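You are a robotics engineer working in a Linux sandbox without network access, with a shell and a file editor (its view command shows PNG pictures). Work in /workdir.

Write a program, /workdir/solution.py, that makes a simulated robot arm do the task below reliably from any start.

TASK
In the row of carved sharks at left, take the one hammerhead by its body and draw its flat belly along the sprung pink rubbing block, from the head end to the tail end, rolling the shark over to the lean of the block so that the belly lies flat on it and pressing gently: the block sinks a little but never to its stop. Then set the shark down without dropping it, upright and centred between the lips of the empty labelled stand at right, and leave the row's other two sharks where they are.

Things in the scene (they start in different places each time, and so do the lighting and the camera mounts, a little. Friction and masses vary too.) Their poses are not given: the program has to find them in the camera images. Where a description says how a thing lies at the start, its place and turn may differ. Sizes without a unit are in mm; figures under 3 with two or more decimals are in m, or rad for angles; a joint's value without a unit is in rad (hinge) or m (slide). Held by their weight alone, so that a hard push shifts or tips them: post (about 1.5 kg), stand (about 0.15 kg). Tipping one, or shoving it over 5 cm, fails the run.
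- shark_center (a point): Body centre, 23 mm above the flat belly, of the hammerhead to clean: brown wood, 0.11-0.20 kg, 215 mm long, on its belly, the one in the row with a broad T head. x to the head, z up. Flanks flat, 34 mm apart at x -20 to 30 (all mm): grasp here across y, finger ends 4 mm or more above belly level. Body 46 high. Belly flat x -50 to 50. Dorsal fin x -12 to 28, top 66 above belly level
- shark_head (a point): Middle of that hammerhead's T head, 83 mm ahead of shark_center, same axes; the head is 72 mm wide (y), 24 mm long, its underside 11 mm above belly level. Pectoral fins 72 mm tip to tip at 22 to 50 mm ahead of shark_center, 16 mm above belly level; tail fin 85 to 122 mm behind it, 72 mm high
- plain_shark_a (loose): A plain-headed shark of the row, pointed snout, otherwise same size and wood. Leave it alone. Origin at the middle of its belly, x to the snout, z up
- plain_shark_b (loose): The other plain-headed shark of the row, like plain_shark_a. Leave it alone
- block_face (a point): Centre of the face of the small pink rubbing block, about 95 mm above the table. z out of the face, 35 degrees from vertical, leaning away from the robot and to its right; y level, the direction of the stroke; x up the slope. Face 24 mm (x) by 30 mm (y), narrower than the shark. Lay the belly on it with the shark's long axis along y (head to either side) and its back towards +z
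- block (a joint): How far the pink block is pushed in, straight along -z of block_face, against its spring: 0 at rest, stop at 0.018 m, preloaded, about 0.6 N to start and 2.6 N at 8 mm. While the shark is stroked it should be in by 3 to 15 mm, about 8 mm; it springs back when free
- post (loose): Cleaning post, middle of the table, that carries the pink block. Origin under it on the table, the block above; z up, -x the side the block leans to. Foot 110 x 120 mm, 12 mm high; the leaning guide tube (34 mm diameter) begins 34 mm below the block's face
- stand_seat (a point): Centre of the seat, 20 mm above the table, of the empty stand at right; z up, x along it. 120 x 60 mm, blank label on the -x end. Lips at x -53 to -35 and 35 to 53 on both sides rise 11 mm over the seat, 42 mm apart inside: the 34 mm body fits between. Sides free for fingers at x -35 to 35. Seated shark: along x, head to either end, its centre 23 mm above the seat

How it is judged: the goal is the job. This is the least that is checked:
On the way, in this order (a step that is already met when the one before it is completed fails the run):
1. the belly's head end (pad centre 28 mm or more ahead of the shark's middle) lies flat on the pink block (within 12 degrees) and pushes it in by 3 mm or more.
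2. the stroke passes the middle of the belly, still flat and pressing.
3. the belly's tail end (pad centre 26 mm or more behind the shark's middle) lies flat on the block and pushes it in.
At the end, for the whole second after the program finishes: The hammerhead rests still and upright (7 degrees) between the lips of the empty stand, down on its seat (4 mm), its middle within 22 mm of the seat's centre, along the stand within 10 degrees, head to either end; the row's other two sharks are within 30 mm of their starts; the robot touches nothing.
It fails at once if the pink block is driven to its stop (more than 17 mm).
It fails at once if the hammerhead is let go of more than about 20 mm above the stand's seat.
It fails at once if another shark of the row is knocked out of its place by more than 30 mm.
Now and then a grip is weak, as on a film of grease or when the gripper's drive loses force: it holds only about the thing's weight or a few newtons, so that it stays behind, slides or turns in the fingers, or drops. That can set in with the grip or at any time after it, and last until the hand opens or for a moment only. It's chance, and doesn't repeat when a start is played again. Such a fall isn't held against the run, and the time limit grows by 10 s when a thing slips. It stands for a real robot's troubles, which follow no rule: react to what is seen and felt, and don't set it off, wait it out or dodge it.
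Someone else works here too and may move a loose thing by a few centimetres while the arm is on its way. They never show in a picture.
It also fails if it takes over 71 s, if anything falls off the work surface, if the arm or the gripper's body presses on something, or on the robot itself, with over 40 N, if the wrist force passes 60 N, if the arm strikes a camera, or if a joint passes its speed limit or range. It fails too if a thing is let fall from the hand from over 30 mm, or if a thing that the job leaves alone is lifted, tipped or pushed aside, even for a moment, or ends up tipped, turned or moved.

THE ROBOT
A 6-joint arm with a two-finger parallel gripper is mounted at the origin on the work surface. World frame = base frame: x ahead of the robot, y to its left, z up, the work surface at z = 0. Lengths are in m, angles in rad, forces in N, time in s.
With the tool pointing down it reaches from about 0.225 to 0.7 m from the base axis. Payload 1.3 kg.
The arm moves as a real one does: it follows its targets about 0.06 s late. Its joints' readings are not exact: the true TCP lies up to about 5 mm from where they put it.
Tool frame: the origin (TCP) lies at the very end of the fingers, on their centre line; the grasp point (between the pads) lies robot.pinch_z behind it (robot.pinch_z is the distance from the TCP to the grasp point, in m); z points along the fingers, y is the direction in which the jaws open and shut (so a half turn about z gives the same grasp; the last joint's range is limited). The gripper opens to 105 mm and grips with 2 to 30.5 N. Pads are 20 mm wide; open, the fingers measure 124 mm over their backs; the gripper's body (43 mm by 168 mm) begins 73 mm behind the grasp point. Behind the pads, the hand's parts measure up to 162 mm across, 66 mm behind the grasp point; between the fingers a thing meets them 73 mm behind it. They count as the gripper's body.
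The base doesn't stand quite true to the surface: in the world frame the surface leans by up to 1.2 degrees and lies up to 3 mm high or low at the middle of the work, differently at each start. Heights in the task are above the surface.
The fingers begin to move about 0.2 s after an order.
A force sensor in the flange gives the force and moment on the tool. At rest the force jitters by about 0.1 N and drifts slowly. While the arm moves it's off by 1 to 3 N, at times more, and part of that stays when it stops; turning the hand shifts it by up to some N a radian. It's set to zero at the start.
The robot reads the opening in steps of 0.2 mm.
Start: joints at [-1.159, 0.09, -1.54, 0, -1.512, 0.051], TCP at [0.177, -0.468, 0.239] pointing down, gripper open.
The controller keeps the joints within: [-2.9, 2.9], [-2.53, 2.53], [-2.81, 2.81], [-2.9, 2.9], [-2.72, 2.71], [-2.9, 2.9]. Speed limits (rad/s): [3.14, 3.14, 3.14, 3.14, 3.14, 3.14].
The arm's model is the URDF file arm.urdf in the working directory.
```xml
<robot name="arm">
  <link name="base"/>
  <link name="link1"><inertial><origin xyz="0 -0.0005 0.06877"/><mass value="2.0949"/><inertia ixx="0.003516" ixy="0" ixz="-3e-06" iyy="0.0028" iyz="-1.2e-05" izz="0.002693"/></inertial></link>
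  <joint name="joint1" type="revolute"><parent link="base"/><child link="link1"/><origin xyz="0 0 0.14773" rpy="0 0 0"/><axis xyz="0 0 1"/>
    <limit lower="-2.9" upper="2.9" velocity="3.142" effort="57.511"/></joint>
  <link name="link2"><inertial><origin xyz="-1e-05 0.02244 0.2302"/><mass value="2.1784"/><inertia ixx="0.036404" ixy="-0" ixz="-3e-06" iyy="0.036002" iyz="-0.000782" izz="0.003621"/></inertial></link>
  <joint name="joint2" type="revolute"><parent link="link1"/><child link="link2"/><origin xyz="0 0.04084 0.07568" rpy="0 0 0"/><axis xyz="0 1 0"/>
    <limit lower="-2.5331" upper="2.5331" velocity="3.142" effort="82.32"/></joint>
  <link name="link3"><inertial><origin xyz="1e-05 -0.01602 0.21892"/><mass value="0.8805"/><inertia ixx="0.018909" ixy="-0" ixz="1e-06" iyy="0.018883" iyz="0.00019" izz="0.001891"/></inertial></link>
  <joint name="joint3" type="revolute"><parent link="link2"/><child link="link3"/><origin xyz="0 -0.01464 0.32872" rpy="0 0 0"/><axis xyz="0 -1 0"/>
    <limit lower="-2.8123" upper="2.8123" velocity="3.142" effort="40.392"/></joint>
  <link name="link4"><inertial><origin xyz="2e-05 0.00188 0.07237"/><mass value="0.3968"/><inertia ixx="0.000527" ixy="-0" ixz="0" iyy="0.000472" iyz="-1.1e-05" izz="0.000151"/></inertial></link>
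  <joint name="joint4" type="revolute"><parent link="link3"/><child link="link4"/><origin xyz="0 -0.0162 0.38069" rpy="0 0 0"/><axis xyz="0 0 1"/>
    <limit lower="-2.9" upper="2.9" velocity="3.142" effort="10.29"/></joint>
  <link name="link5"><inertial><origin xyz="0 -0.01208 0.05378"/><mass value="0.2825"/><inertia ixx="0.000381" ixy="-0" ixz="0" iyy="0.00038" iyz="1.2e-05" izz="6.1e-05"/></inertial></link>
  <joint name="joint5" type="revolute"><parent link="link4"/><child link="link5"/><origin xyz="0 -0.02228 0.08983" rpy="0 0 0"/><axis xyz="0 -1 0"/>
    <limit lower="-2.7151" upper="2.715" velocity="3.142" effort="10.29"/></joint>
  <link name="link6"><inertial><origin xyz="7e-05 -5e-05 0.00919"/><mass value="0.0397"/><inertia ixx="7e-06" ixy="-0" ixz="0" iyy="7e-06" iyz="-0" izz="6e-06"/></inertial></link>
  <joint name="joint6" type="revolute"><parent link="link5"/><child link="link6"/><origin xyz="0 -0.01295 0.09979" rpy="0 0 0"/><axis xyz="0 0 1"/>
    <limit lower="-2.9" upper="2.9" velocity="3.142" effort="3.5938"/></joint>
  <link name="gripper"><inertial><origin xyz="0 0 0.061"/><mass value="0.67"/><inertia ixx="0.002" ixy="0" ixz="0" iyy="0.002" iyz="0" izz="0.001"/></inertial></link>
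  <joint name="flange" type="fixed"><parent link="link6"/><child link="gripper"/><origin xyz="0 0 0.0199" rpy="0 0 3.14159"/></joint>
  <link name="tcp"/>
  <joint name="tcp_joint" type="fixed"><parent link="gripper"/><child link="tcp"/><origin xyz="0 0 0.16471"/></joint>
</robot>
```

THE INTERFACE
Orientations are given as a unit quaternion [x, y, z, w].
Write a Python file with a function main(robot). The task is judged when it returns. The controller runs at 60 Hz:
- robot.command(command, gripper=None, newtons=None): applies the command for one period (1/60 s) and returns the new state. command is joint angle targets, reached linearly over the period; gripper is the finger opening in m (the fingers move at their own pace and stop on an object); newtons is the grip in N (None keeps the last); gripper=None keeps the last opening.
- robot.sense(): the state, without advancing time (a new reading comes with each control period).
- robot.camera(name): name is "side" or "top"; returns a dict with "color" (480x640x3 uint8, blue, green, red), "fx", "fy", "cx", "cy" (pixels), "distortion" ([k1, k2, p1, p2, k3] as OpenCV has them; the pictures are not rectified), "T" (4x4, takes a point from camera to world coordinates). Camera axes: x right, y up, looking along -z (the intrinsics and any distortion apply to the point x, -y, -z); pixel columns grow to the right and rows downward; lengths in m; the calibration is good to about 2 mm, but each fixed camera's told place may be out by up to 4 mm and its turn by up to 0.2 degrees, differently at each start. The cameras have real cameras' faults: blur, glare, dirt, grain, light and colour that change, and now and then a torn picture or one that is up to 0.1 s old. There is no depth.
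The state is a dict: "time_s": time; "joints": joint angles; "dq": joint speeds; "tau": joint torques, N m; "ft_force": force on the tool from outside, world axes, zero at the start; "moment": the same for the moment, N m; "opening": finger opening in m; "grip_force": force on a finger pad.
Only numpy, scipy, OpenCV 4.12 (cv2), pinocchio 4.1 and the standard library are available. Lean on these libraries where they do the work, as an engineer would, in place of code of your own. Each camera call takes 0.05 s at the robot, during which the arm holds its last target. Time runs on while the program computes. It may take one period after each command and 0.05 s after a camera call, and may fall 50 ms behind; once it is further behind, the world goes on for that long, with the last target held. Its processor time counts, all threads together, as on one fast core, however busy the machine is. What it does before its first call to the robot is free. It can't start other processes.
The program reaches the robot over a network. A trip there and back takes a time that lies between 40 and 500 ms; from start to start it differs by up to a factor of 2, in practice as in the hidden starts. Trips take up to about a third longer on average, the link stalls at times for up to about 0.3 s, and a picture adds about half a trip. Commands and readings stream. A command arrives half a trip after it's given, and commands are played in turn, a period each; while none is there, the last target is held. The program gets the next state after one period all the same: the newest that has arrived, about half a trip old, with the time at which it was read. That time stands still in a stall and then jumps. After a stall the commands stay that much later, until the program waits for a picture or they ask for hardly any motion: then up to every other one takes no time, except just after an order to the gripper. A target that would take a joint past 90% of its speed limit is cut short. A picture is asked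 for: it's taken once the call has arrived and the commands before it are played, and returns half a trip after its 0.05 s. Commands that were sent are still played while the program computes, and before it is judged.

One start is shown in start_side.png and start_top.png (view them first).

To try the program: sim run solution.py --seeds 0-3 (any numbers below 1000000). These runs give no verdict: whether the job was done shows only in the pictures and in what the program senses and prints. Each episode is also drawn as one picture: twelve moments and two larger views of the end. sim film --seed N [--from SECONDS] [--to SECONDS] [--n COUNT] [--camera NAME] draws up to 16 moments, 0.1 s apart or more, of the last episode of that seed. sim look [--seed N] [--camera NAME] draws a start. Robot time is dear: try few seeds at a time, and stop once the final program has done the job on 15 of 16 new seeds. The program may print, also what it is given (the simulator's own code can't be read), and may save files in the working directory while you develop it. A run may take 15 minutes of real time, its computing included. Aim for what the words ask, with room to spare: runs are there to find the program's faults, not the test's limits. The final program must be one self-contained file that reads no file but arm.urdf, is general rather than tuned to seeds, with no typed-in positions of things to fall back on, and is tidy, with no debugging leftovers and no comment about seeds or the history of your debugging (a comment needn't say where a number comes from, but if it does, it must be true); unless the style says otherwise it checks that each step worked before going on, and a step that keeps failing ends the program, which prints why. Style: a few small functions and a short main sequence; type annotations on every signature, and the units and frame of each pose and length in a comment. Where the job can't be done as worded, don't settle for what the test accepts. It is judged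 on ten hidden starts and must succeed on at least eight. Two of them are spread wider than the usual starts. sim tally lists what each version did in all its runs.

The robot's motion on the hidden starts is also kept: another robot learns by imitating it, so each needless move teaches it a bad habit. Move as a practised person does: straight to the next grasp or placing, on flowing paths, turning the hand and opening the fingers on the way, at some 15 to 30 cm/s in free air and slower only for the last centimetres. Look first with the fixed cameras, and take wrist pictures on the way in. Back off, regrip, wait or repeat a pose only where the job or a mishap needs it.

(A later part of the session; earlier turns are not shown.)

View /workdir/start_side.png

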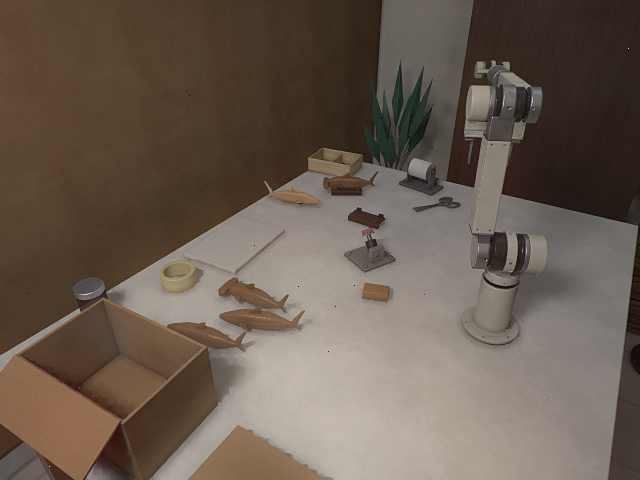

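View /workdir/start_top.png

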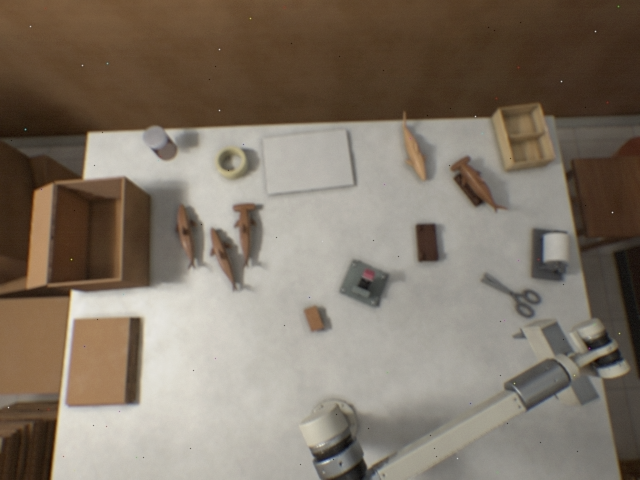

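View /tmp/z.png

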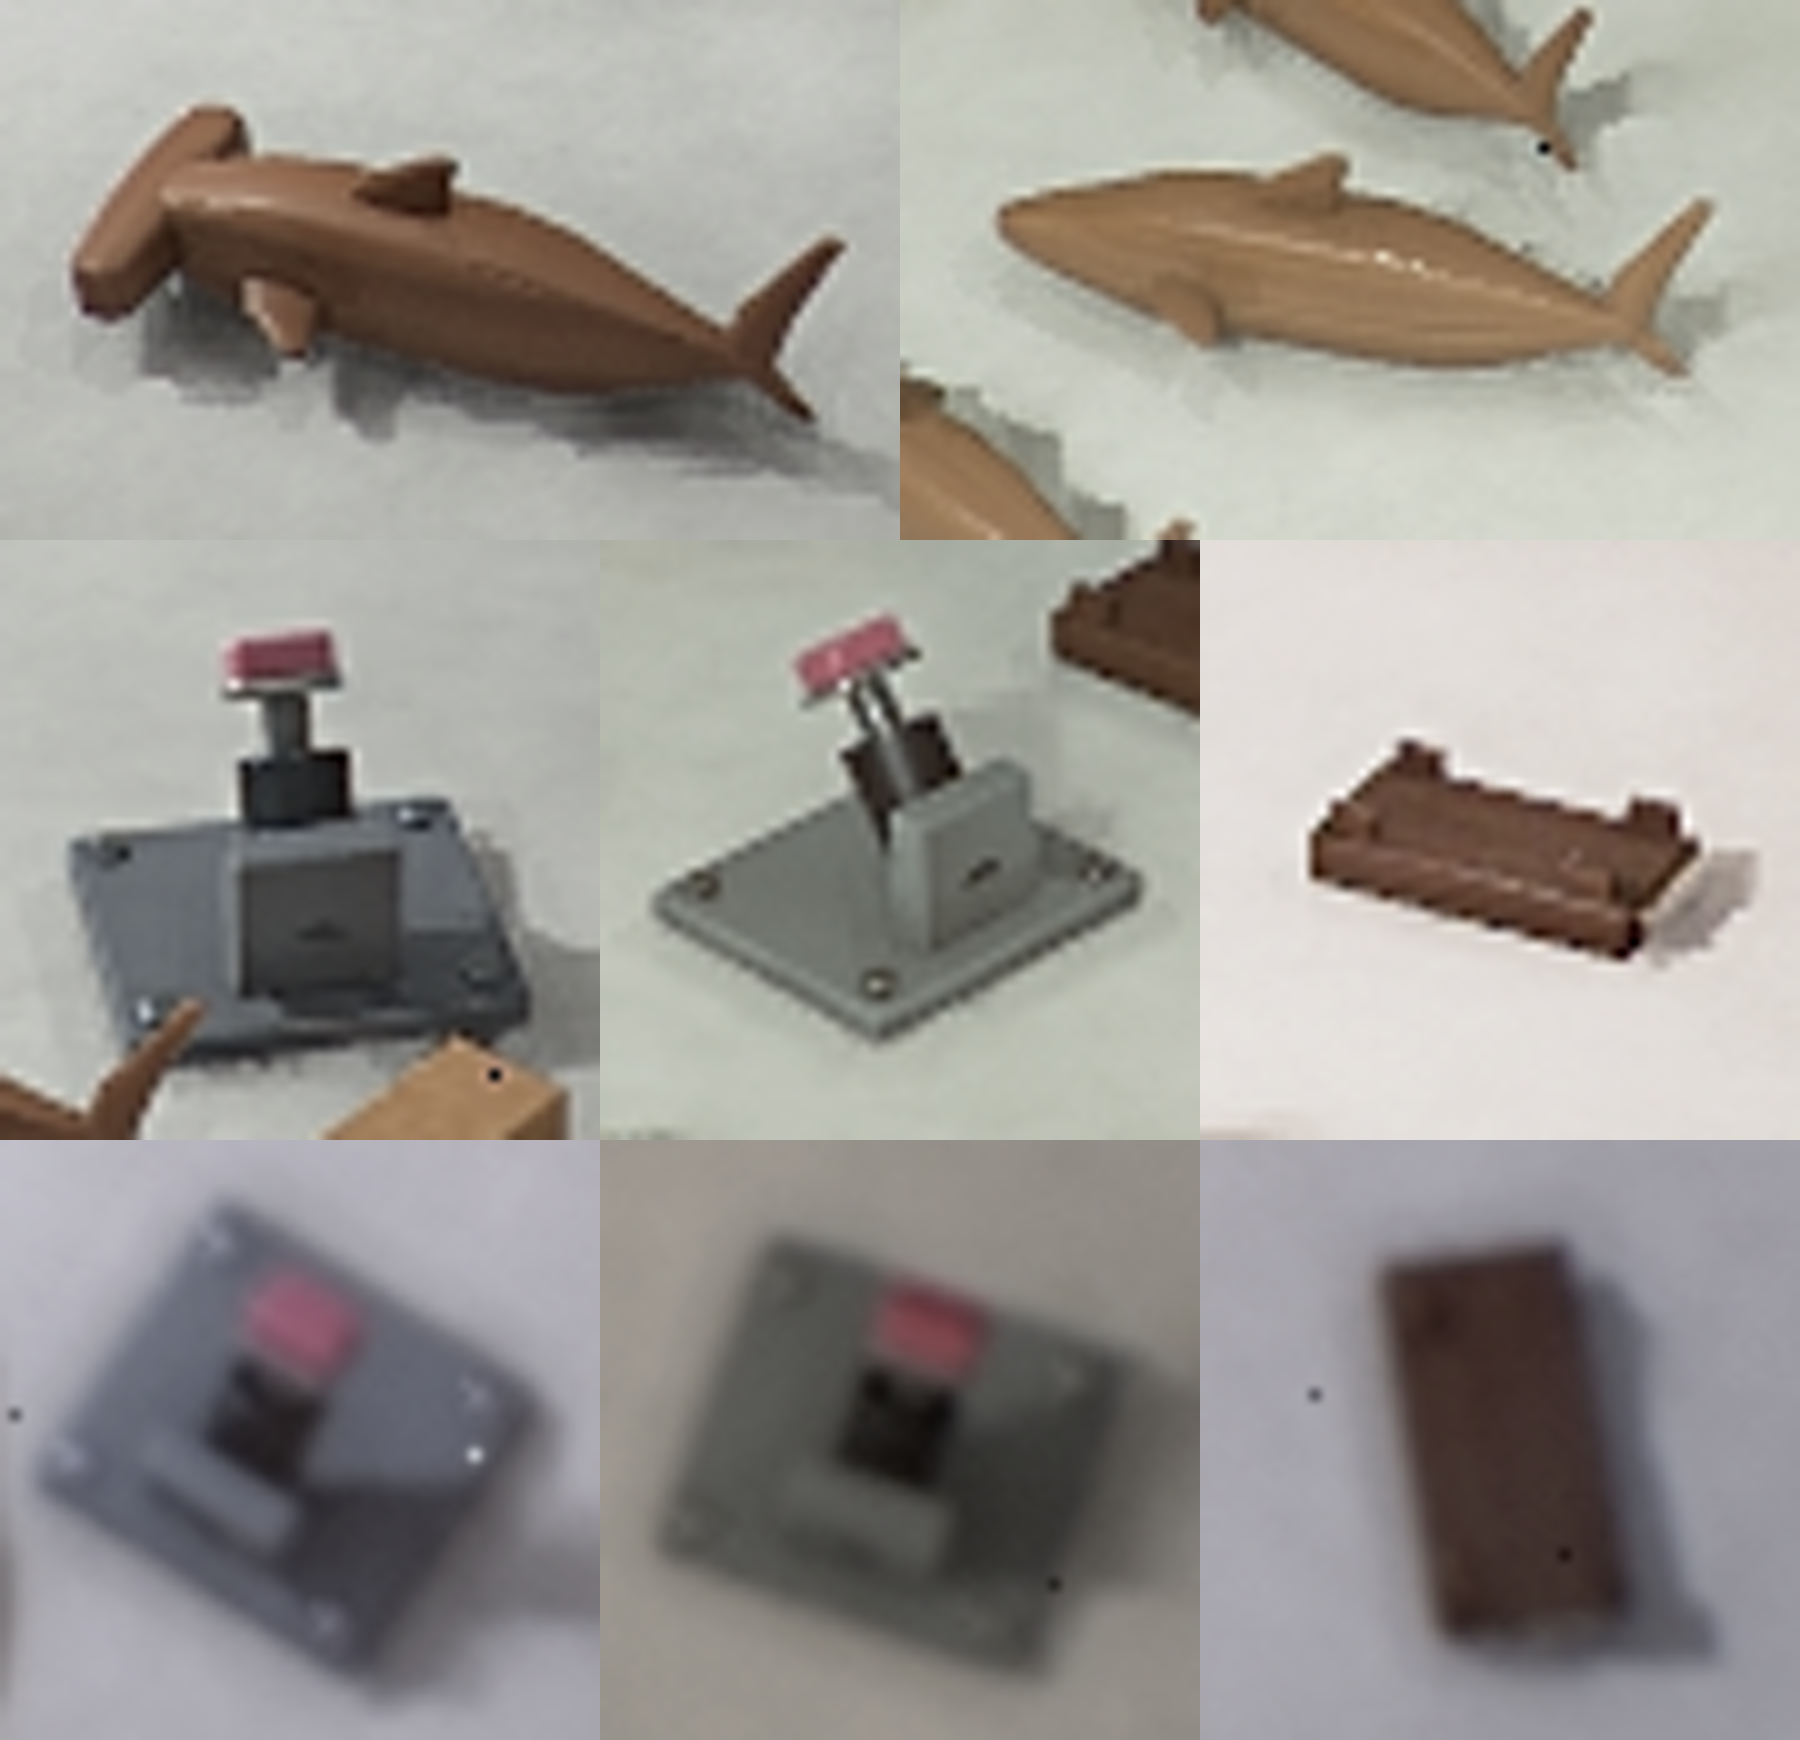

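```bash
cd /workdir/dev; cat > vis.py <<'E'
from __future__ import annotations
from dataclasses import dataclass
from itertools import product
import cv2
import numpy as np
from scipy.optimize import approx_fprime, least_squares
from scipy.spatial.transform import Rotation
cv2.setNumThreads(1)
Array=np.ndarray
MM=1e-3
def pose(xyz=(0,0,0), turn=(0,0,0)):
    T=np.eye(4); T[:3,:3]=cv2.Rodrigues(np.array(turn,float))[0]; T[:3,3]=xyz; return T
def apply(T,p): return p@T[:3,:3].T+T[:3,3]
def box(x,y,z): return np.array(list(product(x,y,z)))*MM
def rib(x,half,low,high,e=.7):
    a=np.linspace(0,2*np.pi,12,endpoint=False); c,s=np.cos(a),np.sin(a)
    return np.c_[np.full(12,x),half*np.sign(c)*abs(c)**e,(low+high)/2+(high-low)/2*np.sign(s)*abs(s)**e]*MM
def mirrored(p): p=np.array(p)*MM; return np.r_[p,p*[1,-1,1]]
SP=dict(r0=[-88,4,21,33],r1=[-70,9,10,36],r2=[-50,13,0,41],r3=[-20,17,0,46],r4=[30,17,0,46],r5=[50,15,0,43],r6=[76,10,11,35],
 head=[95,14,90,36,74,36,71,14,11,27],dors=[28,-12,-8,66,0],up=[-82,-97,-122,72,-116],lo=[-85,-96,-112,8,-107],pec=[50,28,22,30,36,16,21])
def shark(P=SP):
    r=[rib(*P[f'r{i}']) for i in range(7)]
    H=[np.r_[r[0],r[1]],np.vstack(r[1:])]
    h=P['head']; H.append(mirrored([(h[i],h[i+1],z) for i in (0,2,4,6) for z in h[8:]]))
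    d=P['dors']; H.append(mirrored([(d[0],3,44),(d[1],3,44),(d[2],1.5,d[3]),(d[4],1.5,d[3])]))
    for d in P['up'],P['lo']: H.append(mirrored([(d[0],3,28),(d[1],3,28),(d[2],1.5,d[3]),(d[4],1.5,d[3])]))
    p=P['pec']
    for s in (1,-1): H.append(np.array([(x,s*y,z) for x,y in ((p[0],14),(p[1],14),(p[2],p[4]),(p[3],p[4])) for z in p[5:]])*MM)
    return [(H,WOOD)]
WOOD=np.array([[-.5,-.5,1.],[.04,.04,.04]],np.float32)
PINK=np.array([[.3,-1.3,1.]],np.float32)*1.5
DARK=np.array([[-.5,-.5,1.],[.12,.12,.12]],np.float32)
PP=dict(foot=[22,110,120],plate=[45,57,25,55],blk=[10,95],tube=[75])
def face(P=PP): return pose((0,0,P['blk'][1]*MM),(0,-np.radians(35),0))
def post(P=PP):
    F=face(P); f=P['foot']; p=P['plate']
    a=np.linspace(0,2*np.pi,12,endpoint=False)
    tube=apply(F,np.array([(17*np.cos(t),17*np.sin(t),z) for t in a for z in (-34,-P['tube'][0])])*MM)
    return [([box((f[0]-f[1]/2,f[0]+f[1]/2),(-f[2]/2,f[2]/2),(0,12)),box(p[:2],(-p[2],p[2]),(12,p[3])),tube],DARK),
            ([apply(F,box((-12,12),(-15,15),(-P['blk'][0],0)))],PINK)]
TP=dict(b=[60,30,0,29])
def stand(P=TP):
    b=P['b']
    return [([box((-b[0],b[0]),(-b[1],b[1]),(b[2],20))]+[box((35*i,53*i),(21*j,b[3]*j),(20,31)) for i in (1,-1) for j in (1,-1)],DARK)]
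class View:
    def __init__(s,c,blur):
        s.blur=blur; s.eye=c['T'][:3,3]; s.W=np.diag([1,-1,-1,1])@np.linalg.inv(c['T'])
        s.K=np.array([[c['fx'],0,c['cx']],[0,c['fy'],c['cy']],[0,0,1]]); s.dist=np.array(c['distortion'],float)
        g=s.project(np.array(list(product(np.linspace(.15,.65,20),np.linspace(-.4,.4,30),[0.])))).round().astype(int)
        s.image=c['color'].astype(np.float32)/np.median(c['color'][g[:,1],g[:,0]],0).astype(np.float32)
    def project(s,p):
        return cv2.projectPoints(apply(s.W,p),np.zeros(3),np.zeros(3),s.K,s.dist)[0][:,0]
    def draw(s,hulls,T,corner,size,k=4):
        im=np.zeros((size[1]*k,size[0]*k),np.uint8)
        if hulls:
            px=(((s.project(apply(T,np.vstack(hulls)))-corner+.5)*k-.5)*16).round().astype(np.int32)
            for h in np.split(px,np.cumsum([len(h) for h in hulls])[:-1]): cv2.fillConvexPoly(im,cv2.convexHull(h),255,shift=4)
        return cv2.resize(im,tuple(size),interpolation=cv2.INTER_AREA).astype(np.float32)/255
def G(a,s): return cv2.GaussianBlur(a,(0,0),s).reshape(a.shape)
class Patch:
    def __init__(s,v,part,T,hidden,soft):
        s.v=v; s.hulls,mix=part; px=v.project(apply(T,np.vstack(s.hulls))); m=5+3*soft
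        s.c=np.maximum(px.min(0)-m,0).astype(int); s.size=np.minimum(px.max(0)+m+1,(640,480)).astype(int)-s.c
        s.blur=np.hypot(v.blur,soft); s.win=2*int(3+2.5*soft+v.blur)+1
        seen=(cv2.dilate(v.draw(hidden,np.eye(4),s.c,s.size,1),np.ones((3,3)))==0).astype(np.float32)[...,None]
        I=v.image[s.c[1]:s.c[1]+s.size[1],s.c[0]:s.c[0]+s.size[0]]@mix.T
        s.I=G(I*seen,soft)/(G(seen,soft)+1e-4); s.seen=seen; s.n=1; s.n=s.mean(np.ones_like(seen))+1e-4
        a=(v.draw(s.hulls,T,s.c,s.size)>.3).astype(np.uint8); k=2*int(2+2*soft)+1
        s.band=(cv2.morphologyEx(a,cv2.MORPH_GRADIENT,cv2.getStructuringElement(cv2.MORPH_ELLIPSE,(k,k)))>0)&(seen[...,0]>0)
        s.mI=s.mean(s.I)
    def mean(s,a): return cv2.blur(a*s.seen,(s.win,s.win)).reshape(a.shape)/s.n
    def res(s,T):
        a=G(s.v.draw(s.hulls,T,s.c,s.size),s.blur)[...,None]; ma=s.mean(a)
        gain=(s.mean(a*s.I)-ma*s.mI)/(s.mean(a*a)-ma*ma+.002)
        return (s.I-s.mI-gain*(a-ma))[s.band].ravel()
    def q(s,T): return 1-(s.res(T)**2).sum()/(((s.I-s.mI)[s.band]**2).sum()+1e-9)
UNIT=np.array([MM,MM,MM,.02,.012,.012,MM])
def fit(views,model,T0,sig,hidden=[],s0=0.,softs=(2.,.5)):
    sig=np.array(sig,float); free=sig>0; x=np.zeros(free.sum())
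    w=np.cross(*[v.eye-T0[:3,3] for v in views]); w/=np.linalg.norm(w)
    def poses(x):
        d=np.zeros(7); d[free]=x; d*=UNIT; T=T0@pose(d[:3],d[3:6])
        return [pose(k*w*(s0+d[6]))@T for k in (.5,-.5)],T,s0+d[6]
    for soft in softs:
        ps=[(i,Patch(v,part,poses(x)[0][i],hidden,soft)) for i,v in enumerate(views) for part in model]
        def f(x):
            Ts=poses(x)[0]; return np.concatenate([p.res(Ts[i])/.03 for i,p in ps]+[x/sig[free]])
        r=least_squares(f,x,lambda x:approx_fprime(x,f,.7),loss='soft_l1',max_nfev=8,ftol=2e-3,x_scale=5.); x=r.x
    Ts,T,s=poses(x)
    return T,s,[p.q(Ts[i]) for i,p in ps],Ts
def ortho(v,z,x0,x1,y0,y1,c=.004):
    xs,ys=np.arange(x0,x1,c),np.arange(y0,y1,c); X,Y=np.meshgrid(xs,ys)
    uv=v.project(np.c_[X.ravel(),Y.ravel(),np.full(X.size,z)]).reshape(*X.shape,2).astype(np.float32)
    return cv2.remap(v.image,uv,None,cv2.INTER_LINEAR),xs,ys
def search(v,hulls,z,area,feat,yaws,n,r):
    im,xs,ys=ortho(v,z,*area); f=feat(im).astype(np.float32); S=[]
    for yaw in yaws:
        t=np.zeros((2*r+1,2*r+1),np.uint8)
        for h in hulls: cv2.fillConvexPoly(t,cv2.convexHull(((apply(pose(turn=(0,0,yaw)),h)[:,:2]/.004+r)*16).round().astype(np.int32)),255,shift=4)
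        t=G(t.astype(np.float32)/255,1.); t-=t.mean()
        S.append(cv2.matchTemplate(f,t,cv2.TM_CCORR)/(t*t).sum())
    S=np.array(S); b=S.max(0); out=[]
    for _ in range(n):
        _,m,_,(i,j)=cv2.minMaxLoc(b); out.append((pose((xs[i+r],ys[j+r],0),(0,0,yaws[S[:,j,i].argmax()])),m)); cv2.circle(b,(i,j),14,-1,-1)
    return out
def load(i,k=0):
    import pickle
    d=pickle.load(open(f'data/seed{i}.pkl','rb')); return [View(d[k][1],1.1),View(d[k+1][1],.6)]
def red(im): return np.clip((im[...,2]-im[...,1])/(im[...,2]+im[...,1])/.12,0,1)
def dark(im): 
    L=im[...,1]; return np.clip((.8-L/cv2.morphologyEx(L,cv2.MORPH_CLOSE,np.ones((41,41))))/.3,0,1)
def pink(im): return np.clip((np.minimum(im[...,2]-im[...,1],3*(im[...,0]-im[...,1])+.1))/.2,0,1)
def overlay(v,model,T,k=6,half=(50,40)):
    c=(v.project(T[None,:3,3]+[0,0,.03])[0]-half).astype(int); size=np.array(half)*2
    im=cv2.resize(np.clip(v.image[c[1]:c[1]+size[1],c[0]:c[0]+size[0]]*190,0,255).astype(np.uint8),None,fx=k,fy=k,interpolation=cv2.INTER_CUBIC)
    for hulls,_ in model:
        m=np.zeros(im.shape[:2],np.uint8)
        for h in hulls: cv2.fillConvexPoly(m,cv2.convexHull(((v.project(apply(T,h))-c+.5)*k-.5).round().astype(np.int32)),255)
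        cv2.drawContours(im,cv2.findContours(m,cv2.RETR_LIST,cv2.CHAIN_APPROX_NONE)[0],-1,(0,255,0),1)
    return im
def yaw(T): return np.arctan2(T[1,0],T[0,0])
E
cat > t1.py <<'E'
from vis import *
import time,pickle
rows=[];R={}
for i in range(12):
    V=load(i); t=time.process_time()
    c=search(V[0],shark()[0][0],.025,(.1,.8,-.1,.65),red,np.radians(np.arange(-40,41,8)),3,33)
    F=[fit(V,shark(),T,[20,20,8,0,0,20,6]) for T,m in c]
    print(i,[round(m,2) for T,m in c],[np.round(f[2],2) for f in F])
    S=max(F,key=lambda f:sum(f[2]))
    T,m=search(V[0],[box((-12,12),(-15,15),(0,1))],.092,(.2,.7,-.35,.3),pink,[0],1,8)[0]
    x,y=T[:2,3]
    T,m2=search(V[0],post()[0][0][:1],.01,(x-.125,x+.125,y-.125,y+.125),dark,np.radians(np.arange(105,195,5)),1,27)[0]
    P=fit(V,post(),T,[20,20,8,0,0,20,6])
    T,m3=search(V[0],stand()[0][0][:1],.02,(.15,.75,-.6,0.05),lambda im:dark(im)*red(im),np.radians(np.arange(-90,90,8)),1,22)[0]
    B=fit(V,stand(),T,[20,20,8,0,0,20,6],[apply(P[0],h) for p in post() for h in p[0]])
    for n,f in zip('SPB',(S,P,B)): print('   ',n,np.round(f[0][:3,3]*1e3,1),round(np.degrees(yaw(f[0])),1),round(f[1]*1e3,1),np.round(f[2],2))
    print('   ',np.round([m,m2,m3],2),time.process_time()-t)
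    R[i]=(S,P,B)
    rows.append(np.hstack([overlay(V[j],m,f[3][j],4,(42,42)) for m,f in ((shark(),S),(post(),P),(stand(),B)) for j in (0,1)]))
cv2.imwrite('/tmp/z.png',np.vstack(rows[:5])); pickle.dump(R,open('fits.pkl','wb'))
E
OMP_NUM_THREADS=1 OPENBLAS_NUM_THREADS=1 python3 t1.py
```

View /tmp/z.png

```text
0 [0.85, 0.57, 0.56] [array([0.47, 0.76], dtype=float32), array([-0.31, -0.02], dtype=float32), array([0.48, 0.7 ], dtype=float32)]
    S [497.7 413.8   6.4] -11.0 -8.8 [0.47 0.76]
    P [465.8 -24.8  -4.6] 162.3 -4.2 [0.19 0.9  0.6  0.93]
    B [ 621.3 -283.7   -9.1] -16.0 -5.7 [0.67 0.66]
    [0.6  0.69 0.95] 0.39968780299999995
1 [0.96, 0.8, 0.66] [array([0.62, 0.69], dtype=float32), array([0.62, 0.67], dtype=float32), array([-0.38, -0.08], dtype=float32)]
    S [430.7 364.1   4.9] 10.9 2.3 [0.62 0.69]
    P [451.2   7.8   4.2] 132.7 0.3 [0.22 0.91 0.45 0.95]
    B [ 583.2 -331.8    2.7] 10.3 1.0 [0.58 0.72]
    [0.94 0.82 0.95] 0.33395469899999997
2 [0.84, 0.74, 0.62] [array([0.76, 0.8 ], dtype=float32), array([0.43, 0.68], dtype=float32), array([-0.14, -0.21], dtype=float32)]
    S [530.6 220.    2.9] -9.3 0.3 [0.76 0.8 ]
    P [ 575.1 -164.    -5. ] 164.7 1.3 [0.44 0.96 0.61 0.93]
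    B [ 458.9 -399.    -8.9] -5.3 2.3 [0.65 0.74]
    [1.   0.79 0.97] 0.34824615300000006
3 [0.64, 0.56, 0.52] [array([0.19, 0.44], dtype=float32), array([0.56, 0.6 ], dtype=float32), array([0.67, 0.69], dtype=float32)]
    S [515.9 300.1  -0.9] 1.0 1.7 [0.67 0.69]
    P [536.3  30.2   0. ] 136.9 1.7 [-0.18  0.91  0.51  0.96]
    B [ 525.  -194.    -0.6] -16.9 0.1 [0.75 0.7 ]
    [0.88 0.87 0.97] 0.3226546559999999
4 [0.76, 0.75, 0.61] [array([0.76, 0.76], dtype=float32), array([0.4 , 0.45], dtype=float32), array([-0.22,  0.07], dtype=float32)]
    S [572.1 238.5  -0. ] -9.3 -1.5 [0.76 0.76]
    P [539.1 -21.1   0. ] 166.8 -1.8 [0.37 0.93 0.55 0.91]
    B [ 519.4 -368.6    1.8] 7.8 -0.2 [0.64 0.75]
    [0.87 0.75 1.  ] 0.39722442099999977
5 [0.54, 0.53, 0.52] [array([0.65, 0.72], dtype=float32), array([0.51, 0.58], dtype=float32), array([0.55, 0.58], dtype=float32)]
    S [477.5 364.    1.4] -4.5 2.1 [0.65 0.72]
    P [546.2  36.5  -4.2] 142.3 2.6 [0.31 0.92 0.36 0.87]
    B [ 481.  -224.2   -7.5] 2.2 3.9 [0.49 0.65]
    [0.95 0.86 0.94] 0.34725782299999963
6 [0.87, 0.71, 0.67] [array([0.77, 0.84], dtype=float32), array([0.63, 0.71], dtype=float32), array([0.62, 0.65], dtype=float32)]
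    S [530.4 391.5   3.9] -2.7 4.8 [0.77 0.84]
    P [ 580.2 -111.8    4.4] 134.7 2.5 [0.16 0.9  0.46 0.93]
    B [ 6.338e+02 -2.841e+02 -3.000e-01] -12.7 -0.5 [0.54 0.66]
    [0.93 0.79 0.92] 0.34324228199999984
7 [0.84, 0.7, 0.61] [array([0.65, 0.73], dtype=float32), array([0.57, 0.65], dtype=float32), array([0.51, 0.62], dtype=float32)]
    S [526.1 377.8   6. ] -6.2 1.4 [0.65 0.73]
    P [600.2 -92.   -2.5] 164.9 2.1 [0.43 0.95 0.65 0.93]
    B [ 562.6 -275.9   -6. ] -10.5 0.2 [0.68 0.73]
    [0.98 0.89 0.97] 0.35786169800000023
8 [0.8, 0.63, 0.6] [array([0.76, 0.77], dtype=float32), array([0.59, 0.74], dtype=float32), array([0.51, 0.67], dtype=float32)]
    S [522.9 217.3   1.3] 6.7 -0.1 [0.76 0.77]
    P [ 483.7 -131.9    2.7] 136.9 -1.0 [-0.06  0.9   0.54  0.94]
    B [ 546.7 -403.2    2.1] 14.8 -0.8 [0.64 0.77]
    [0.92 0.94 1.02] 0.2860489300000002
9 [0.76, 0.68, 0.53] [array([0.71, 0.77], dtype=float32), array([0.53, 0.62], dtype=float32), array([-0.23, -0.03], dtype=float32)]
    S [543.  319.6 -13.2] 7.2 -3.2 [0.71 0.77]
    P [612.1 -16.8 -12.9] 156.0 -3.2 [0.51 0.93 0.61 0.92]
    B [ 418.4 -223.8  -10.7] 10.6 0.3 [0.55 0.76]
    [0.97 0.89 0.95] 0.33190881699999997
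10 [0.9, 0.75, 0.61] [array([0.74, 0.76], dtype=float32), array([0.62, 0.65], dtype=float32), array([0.55, 0.62], dtype=float32)]
    S [508.6 379.7  -2.1] -7.6 -1.1 [0.74 0.76]
    P [534.9  41.3  -6. ] 132.6 0.2 [0.04 0.91 0.3  0.94]
    B [ 431.6 -261.9   -7.8] -8.9 0.6 [0.73 0.7 ]
    [0.94 0.83 0.92] 0.3149589420000005
11 [0.3, 0.28, 0.27] [array([0.71, 0.72], dtype=float32), array([0.41, 0.57], dtype=float32), array([0.47, 0.72], dtype=float32)]
    S [378.3 244.3  -2.3] -11.0 7.4 [0.71 0.72]
    P [ 425.6 -205.1    0. ] 153.9 7.0 [0.35 0.95 0.41 0.9 ]
    B [ 464.3 -327.8   -0.9] 17.1 8.7 [0.57 0.82]
    [0.96 0.42 0.65] 0.3657198709999996
```

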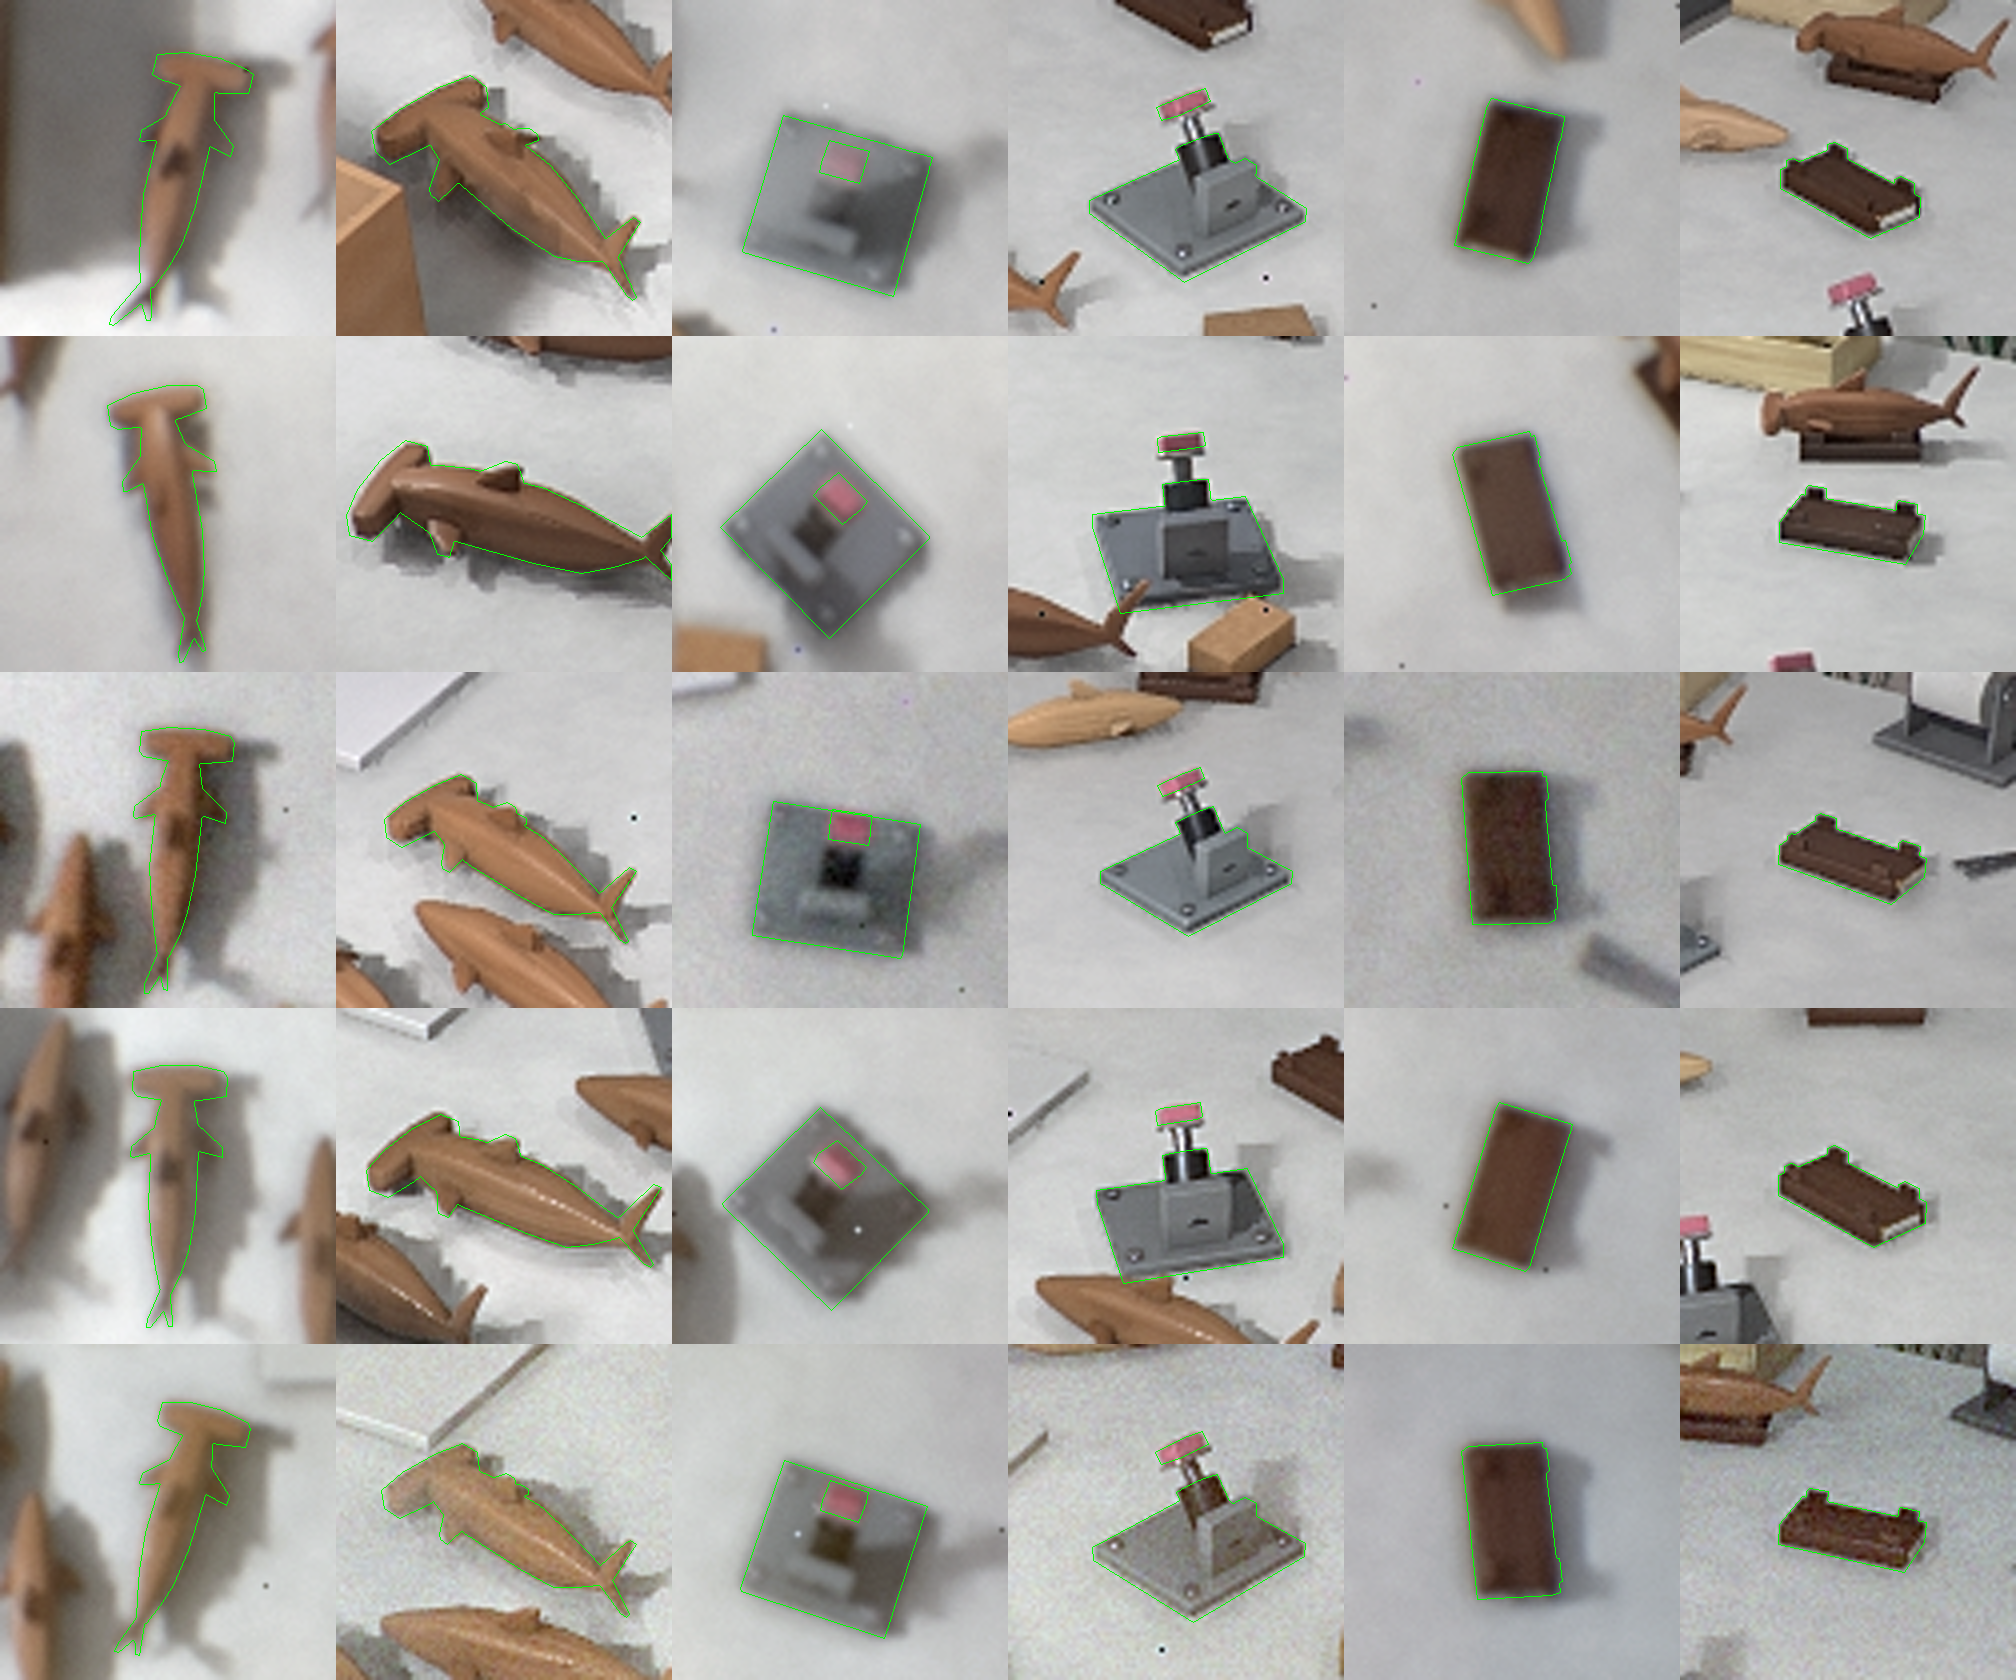

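```bash
cd /workdir/dev; cat > t2.py <<'E'
from vis import *
import vis,pickle,copy
R=pickle.load(open('fits.pkl','rb'))
Y,X=np.mgrid[:480,:640].astype(np.float32)
for i in range(12):
    o=[]
    for j,v in enumerate(load(i)):
        I=G(cv2.medianBlur(v.image,3),1.); H=I-G(I,3.); g=H[...,1]
        rg=(X-320)*cv2.Sobel(g,-1,1,0)/8+(Y-240)*cv2.Sobel(g,-1,0,1)/8
        A=np.c_[g.ravel(),rg.ravel()]
        o.append(np.round(1e3*np.linalg.lstsq(A,H[...,[0,2]].reshape(-1,2),rcond=None)[0][1],2))
        c=[]
        bl=np.arange(.3,2.6,.15)
        for b in bl:
            v.blur=b; p=Patch(v,stand()[0],R[i][2][3][j],[],.5); p.win=11;p.n=1;p.mI=p.mean(p.I); c.append((p.res(R[i][2][3][j])**2).sum())
        o.append(round(bl[np.argmin(c)],2))
    print(i,o)
E
python3 t2.py
```

```text
0 [array([ 2.55, -1.51], dtype=float32), np.float64(1.8), array([0.49, 0.4 ], dtype=float32), np.float64(0.45)]
1 [array([ 2.6 , -1.45], dtype=float32), np.float64(1.8), array([0.56, 0.31], dtype=float32), np.float64(0.45)]
2 [array([ 2.38, -1.43], dtype=float32), np.float64(1.8), array([0.51, 0.43], dtype=float32), np.float64(0.45)]
3 [array([ 2.55, -1.44], dtype=float32), np.float64(1.8), array([0.49, 0.41], dtype=float32), np.float64(0.3)]
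4 [array([ 2.73, -1.4 ], dtype=float32), np.float64(1.95), array([0.49, 0.34], dtype=float32), np.float64(0.45)]
5 [array([ 2.41, -1.53], dtype=float32), np.float64(2.1), array([0.55, 0.38], dtype=float32), np.float64(0.6)]
6 [array([ 2.53, -1.5 ], dtype=float32), np.float64(1.95), array([0.59, 0.31], dtype=float32), np.float64(0.45)]
7 [array([ 2.59, -1.56], dtype=float32), np.float64(1.8), array([0.45, 0.4 ], dtype=float32), np.float64(0.45)]
8 [array([ 2.55, -1.42], dtype=float32), np.float64(1.8), array([0.52, 0.38], dtype=float32), np.float64(0.45)]
9 [array([ 2.33, -1.4 ], dtype=float32), np.float64(1.95), array([0.47, 0.42], dtype=float32), np.float64(0.45)]
10 [array([ 2.54, -1.47], dtype=float32), np.float64(1.8), array([0.66, 0.27], dtype=float32), np.float64(0.45)]
11 [array([ 2.4 , -1.56], dtype=float32), np.float64(1.8), array([0.54, 0.35], dtype=float32), np.float64(0.3)]
```

```bash
cd /workdir/dev; python3 - <<'E'
s=open('vis.py').read()
s=s.replace("def __init__(s,c,blur):","def __init__(s,c,blur,fr=0):").replace("    def project(s,p):","""        for ch,k in ((0,1+fr),(2,1-fr)): s.image[...,ch]=cv2.warpAffine(s.image[...,ch],cv2.getRotationMatrix2D((319.5,239.5),0,k),(640,480),borderMode=cv2.BORDER_REPLICATE,flags=cv2.INTER_CUBIC)
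    def project(s,p):""").replace("View(d[k][1],1.1),View(d[k+1][1],.6)","View(d[k][1],1.6,.002),View(d[k+1][1],.5)").replace("s.win=2*int(3+2.5*soft+v.blur)+1","s.win=2*int(2.5+2.5*s.blur)+1").replace("k=2*int(2+2*soft)+1","k=2*int(1.5+1.6*s.blur)+1")
open('vis.py','w').write(s)
E
export OMP_NUM_THREADS=1 OPENBLAS_NUM_THREADS=1; python3 t2.py | head -3; python3 t1.py >/dev/null
cat > cal.py <<'E'
from vis import *
import pickle,copy,sys
R=pickle.load(open('fits.pkl','rb')); VS=[load(i) for i in range(12)]
k=int(sys.argv[1]); make,P=[(shark,SP),(post,PP),(stand,TP)][k]
fixed={('r2',2),('r3',2),('r4',2),('r5',2),('r3',1),('r4',1),('r3',3),('r4',3),('head',0),('head',6),('head',8),('up',2),('up',3),('dors',3),('blk',1),('foot',1),('foot',2)}|{(f'r{i}',0) for i in range(7)}
keys=[(n,i) for n in P for i in range(len(P[n])) if (n,i) not in fixed]; P0=copy.deepcopy(P)
F=[R[i][k] for i in range(12)]; x=np.zeros(len(keys))
def mk(x):
    Q=copy.deepcopy(P0)
    for (n,i),d in zip(keys,x): Q[n][i]+=d
    return Q
for it in range(5):
    m=make(mk(x))
    F=[fit(V,m,f[0],[20,20,20,0,1,20,20],s0=f[1],softs=(.5,)) for V,f in zip(VS,F)]
    ps=[(Patch(v,part,f[3][j],[],.5),f[3][j],pi) for V,f in zip(VS,F) for j,v in enumerate(V) for pi,part in enumerate(m)]
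    def f(x):
        m=make(mk(x)); o=[]
        for p,T,pi in ps: p.hulls=m[pi][0]; o.append(p.res(T)/.03)
        return np.concatenate(o+[x/2])
    r=least_squares(f,x,lambda x:approx_fprime(x,f,.8),loss='soft_l1',max_nfev=5,x_scale=5.); x=r.x; print(r.cost)
print({n:np.round(v,1).tolist() for n,v in mk(x).items()}); print(np.mean([f[2] for f in F],0), np.round([np.degrees(f[0][2,0]) for f in F],1))
E
for k in 0 1 2; do python3 cal.py $k > cal$k.txt & done; wait; cat cal?.txt
```

```text
0 [array([0.53, 0.54], dtype=float32), np.float64(1.35), array([0.49, 0.4 ], dtype=float32), np.float64(0.45)]
1 [array([0.48, 0.64], dtype=float32), np.float64(1.35), array([0.56, 0.31], dtype=float32), np.float64(0.45)]
2 [array([0.35, 0.65], dtype=float32), np.float64(1.35), array([0.51, 0.43], dtype=float32), np.float64(0.45)]
4332.801885751913
4203.785674776572
4180.209842627903
4171.743483204597
4160.525827666639
{'r0': [-88.0, 3.6, 15.3, 29.2], 'r1': [-70.0, 7.3, 9.7, 34.6], 'r2': [-50.0, 10.2, 0.0, 45.9], 'r3': [-20, 17, 0, 46], 'r4': [30, 17, 0, 46], 'r5': [50.0, 14.3, 0.0, 44.5], 'r6': [76.0, 8.6, 1.5, 42.3], 'head': [95.0, 13.4, 90.7, 32.9, 78.9, 36.2, 71.0, 2.6, 11.0, 26.3], 'dors': [30.8, -7.6, -9.3, 66.0, -6.7], 'up': [-82.7, -98.2, -122.0, 72.0, -115.4], 'lo': [-77.9, -95.1, -110.2, 9.5, -105.9], 'pec': [52.2, 29.8, 18.9, 29.0, 34.7, 18.2, 18.0]}
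[0.8716684 0.8790126] [-0.  -0.9  0.6  1.5 -0.6  0.1 -0.1  0.9 -0.3 -0.4 -0.5  0.7]
8895.976011899269
8788.998370925998
8780.381339618074
8781.657829623678
8780.808204421593
{'foot': [21.3, 110.0, 120.0], 'plate': [47.4, 59.0, 24.7, 58.1], 'blk': [10.2, 95.0], 'tube': [76.9]}
[0.37880203 0.96397144 0.53266835 0.9170652 ] [-0.8  1.7 -0.7 -0.4  0.7  0.9  0.  -2.   0.1  0.9  0.9  0. ]
4218.719773486982
3977.4978647659036
3978.530719417099
3971.9737462301805
3973.577759401792
{'b': [59.4, 29.3, 2.4, 26.9]}
[0.8101363  0.80224997] [-0.8 -0.8 -0.1  1.2 -1.5 -0.  -0.9  0.3 -0.4 -0.8 -1.4  0.1]
```

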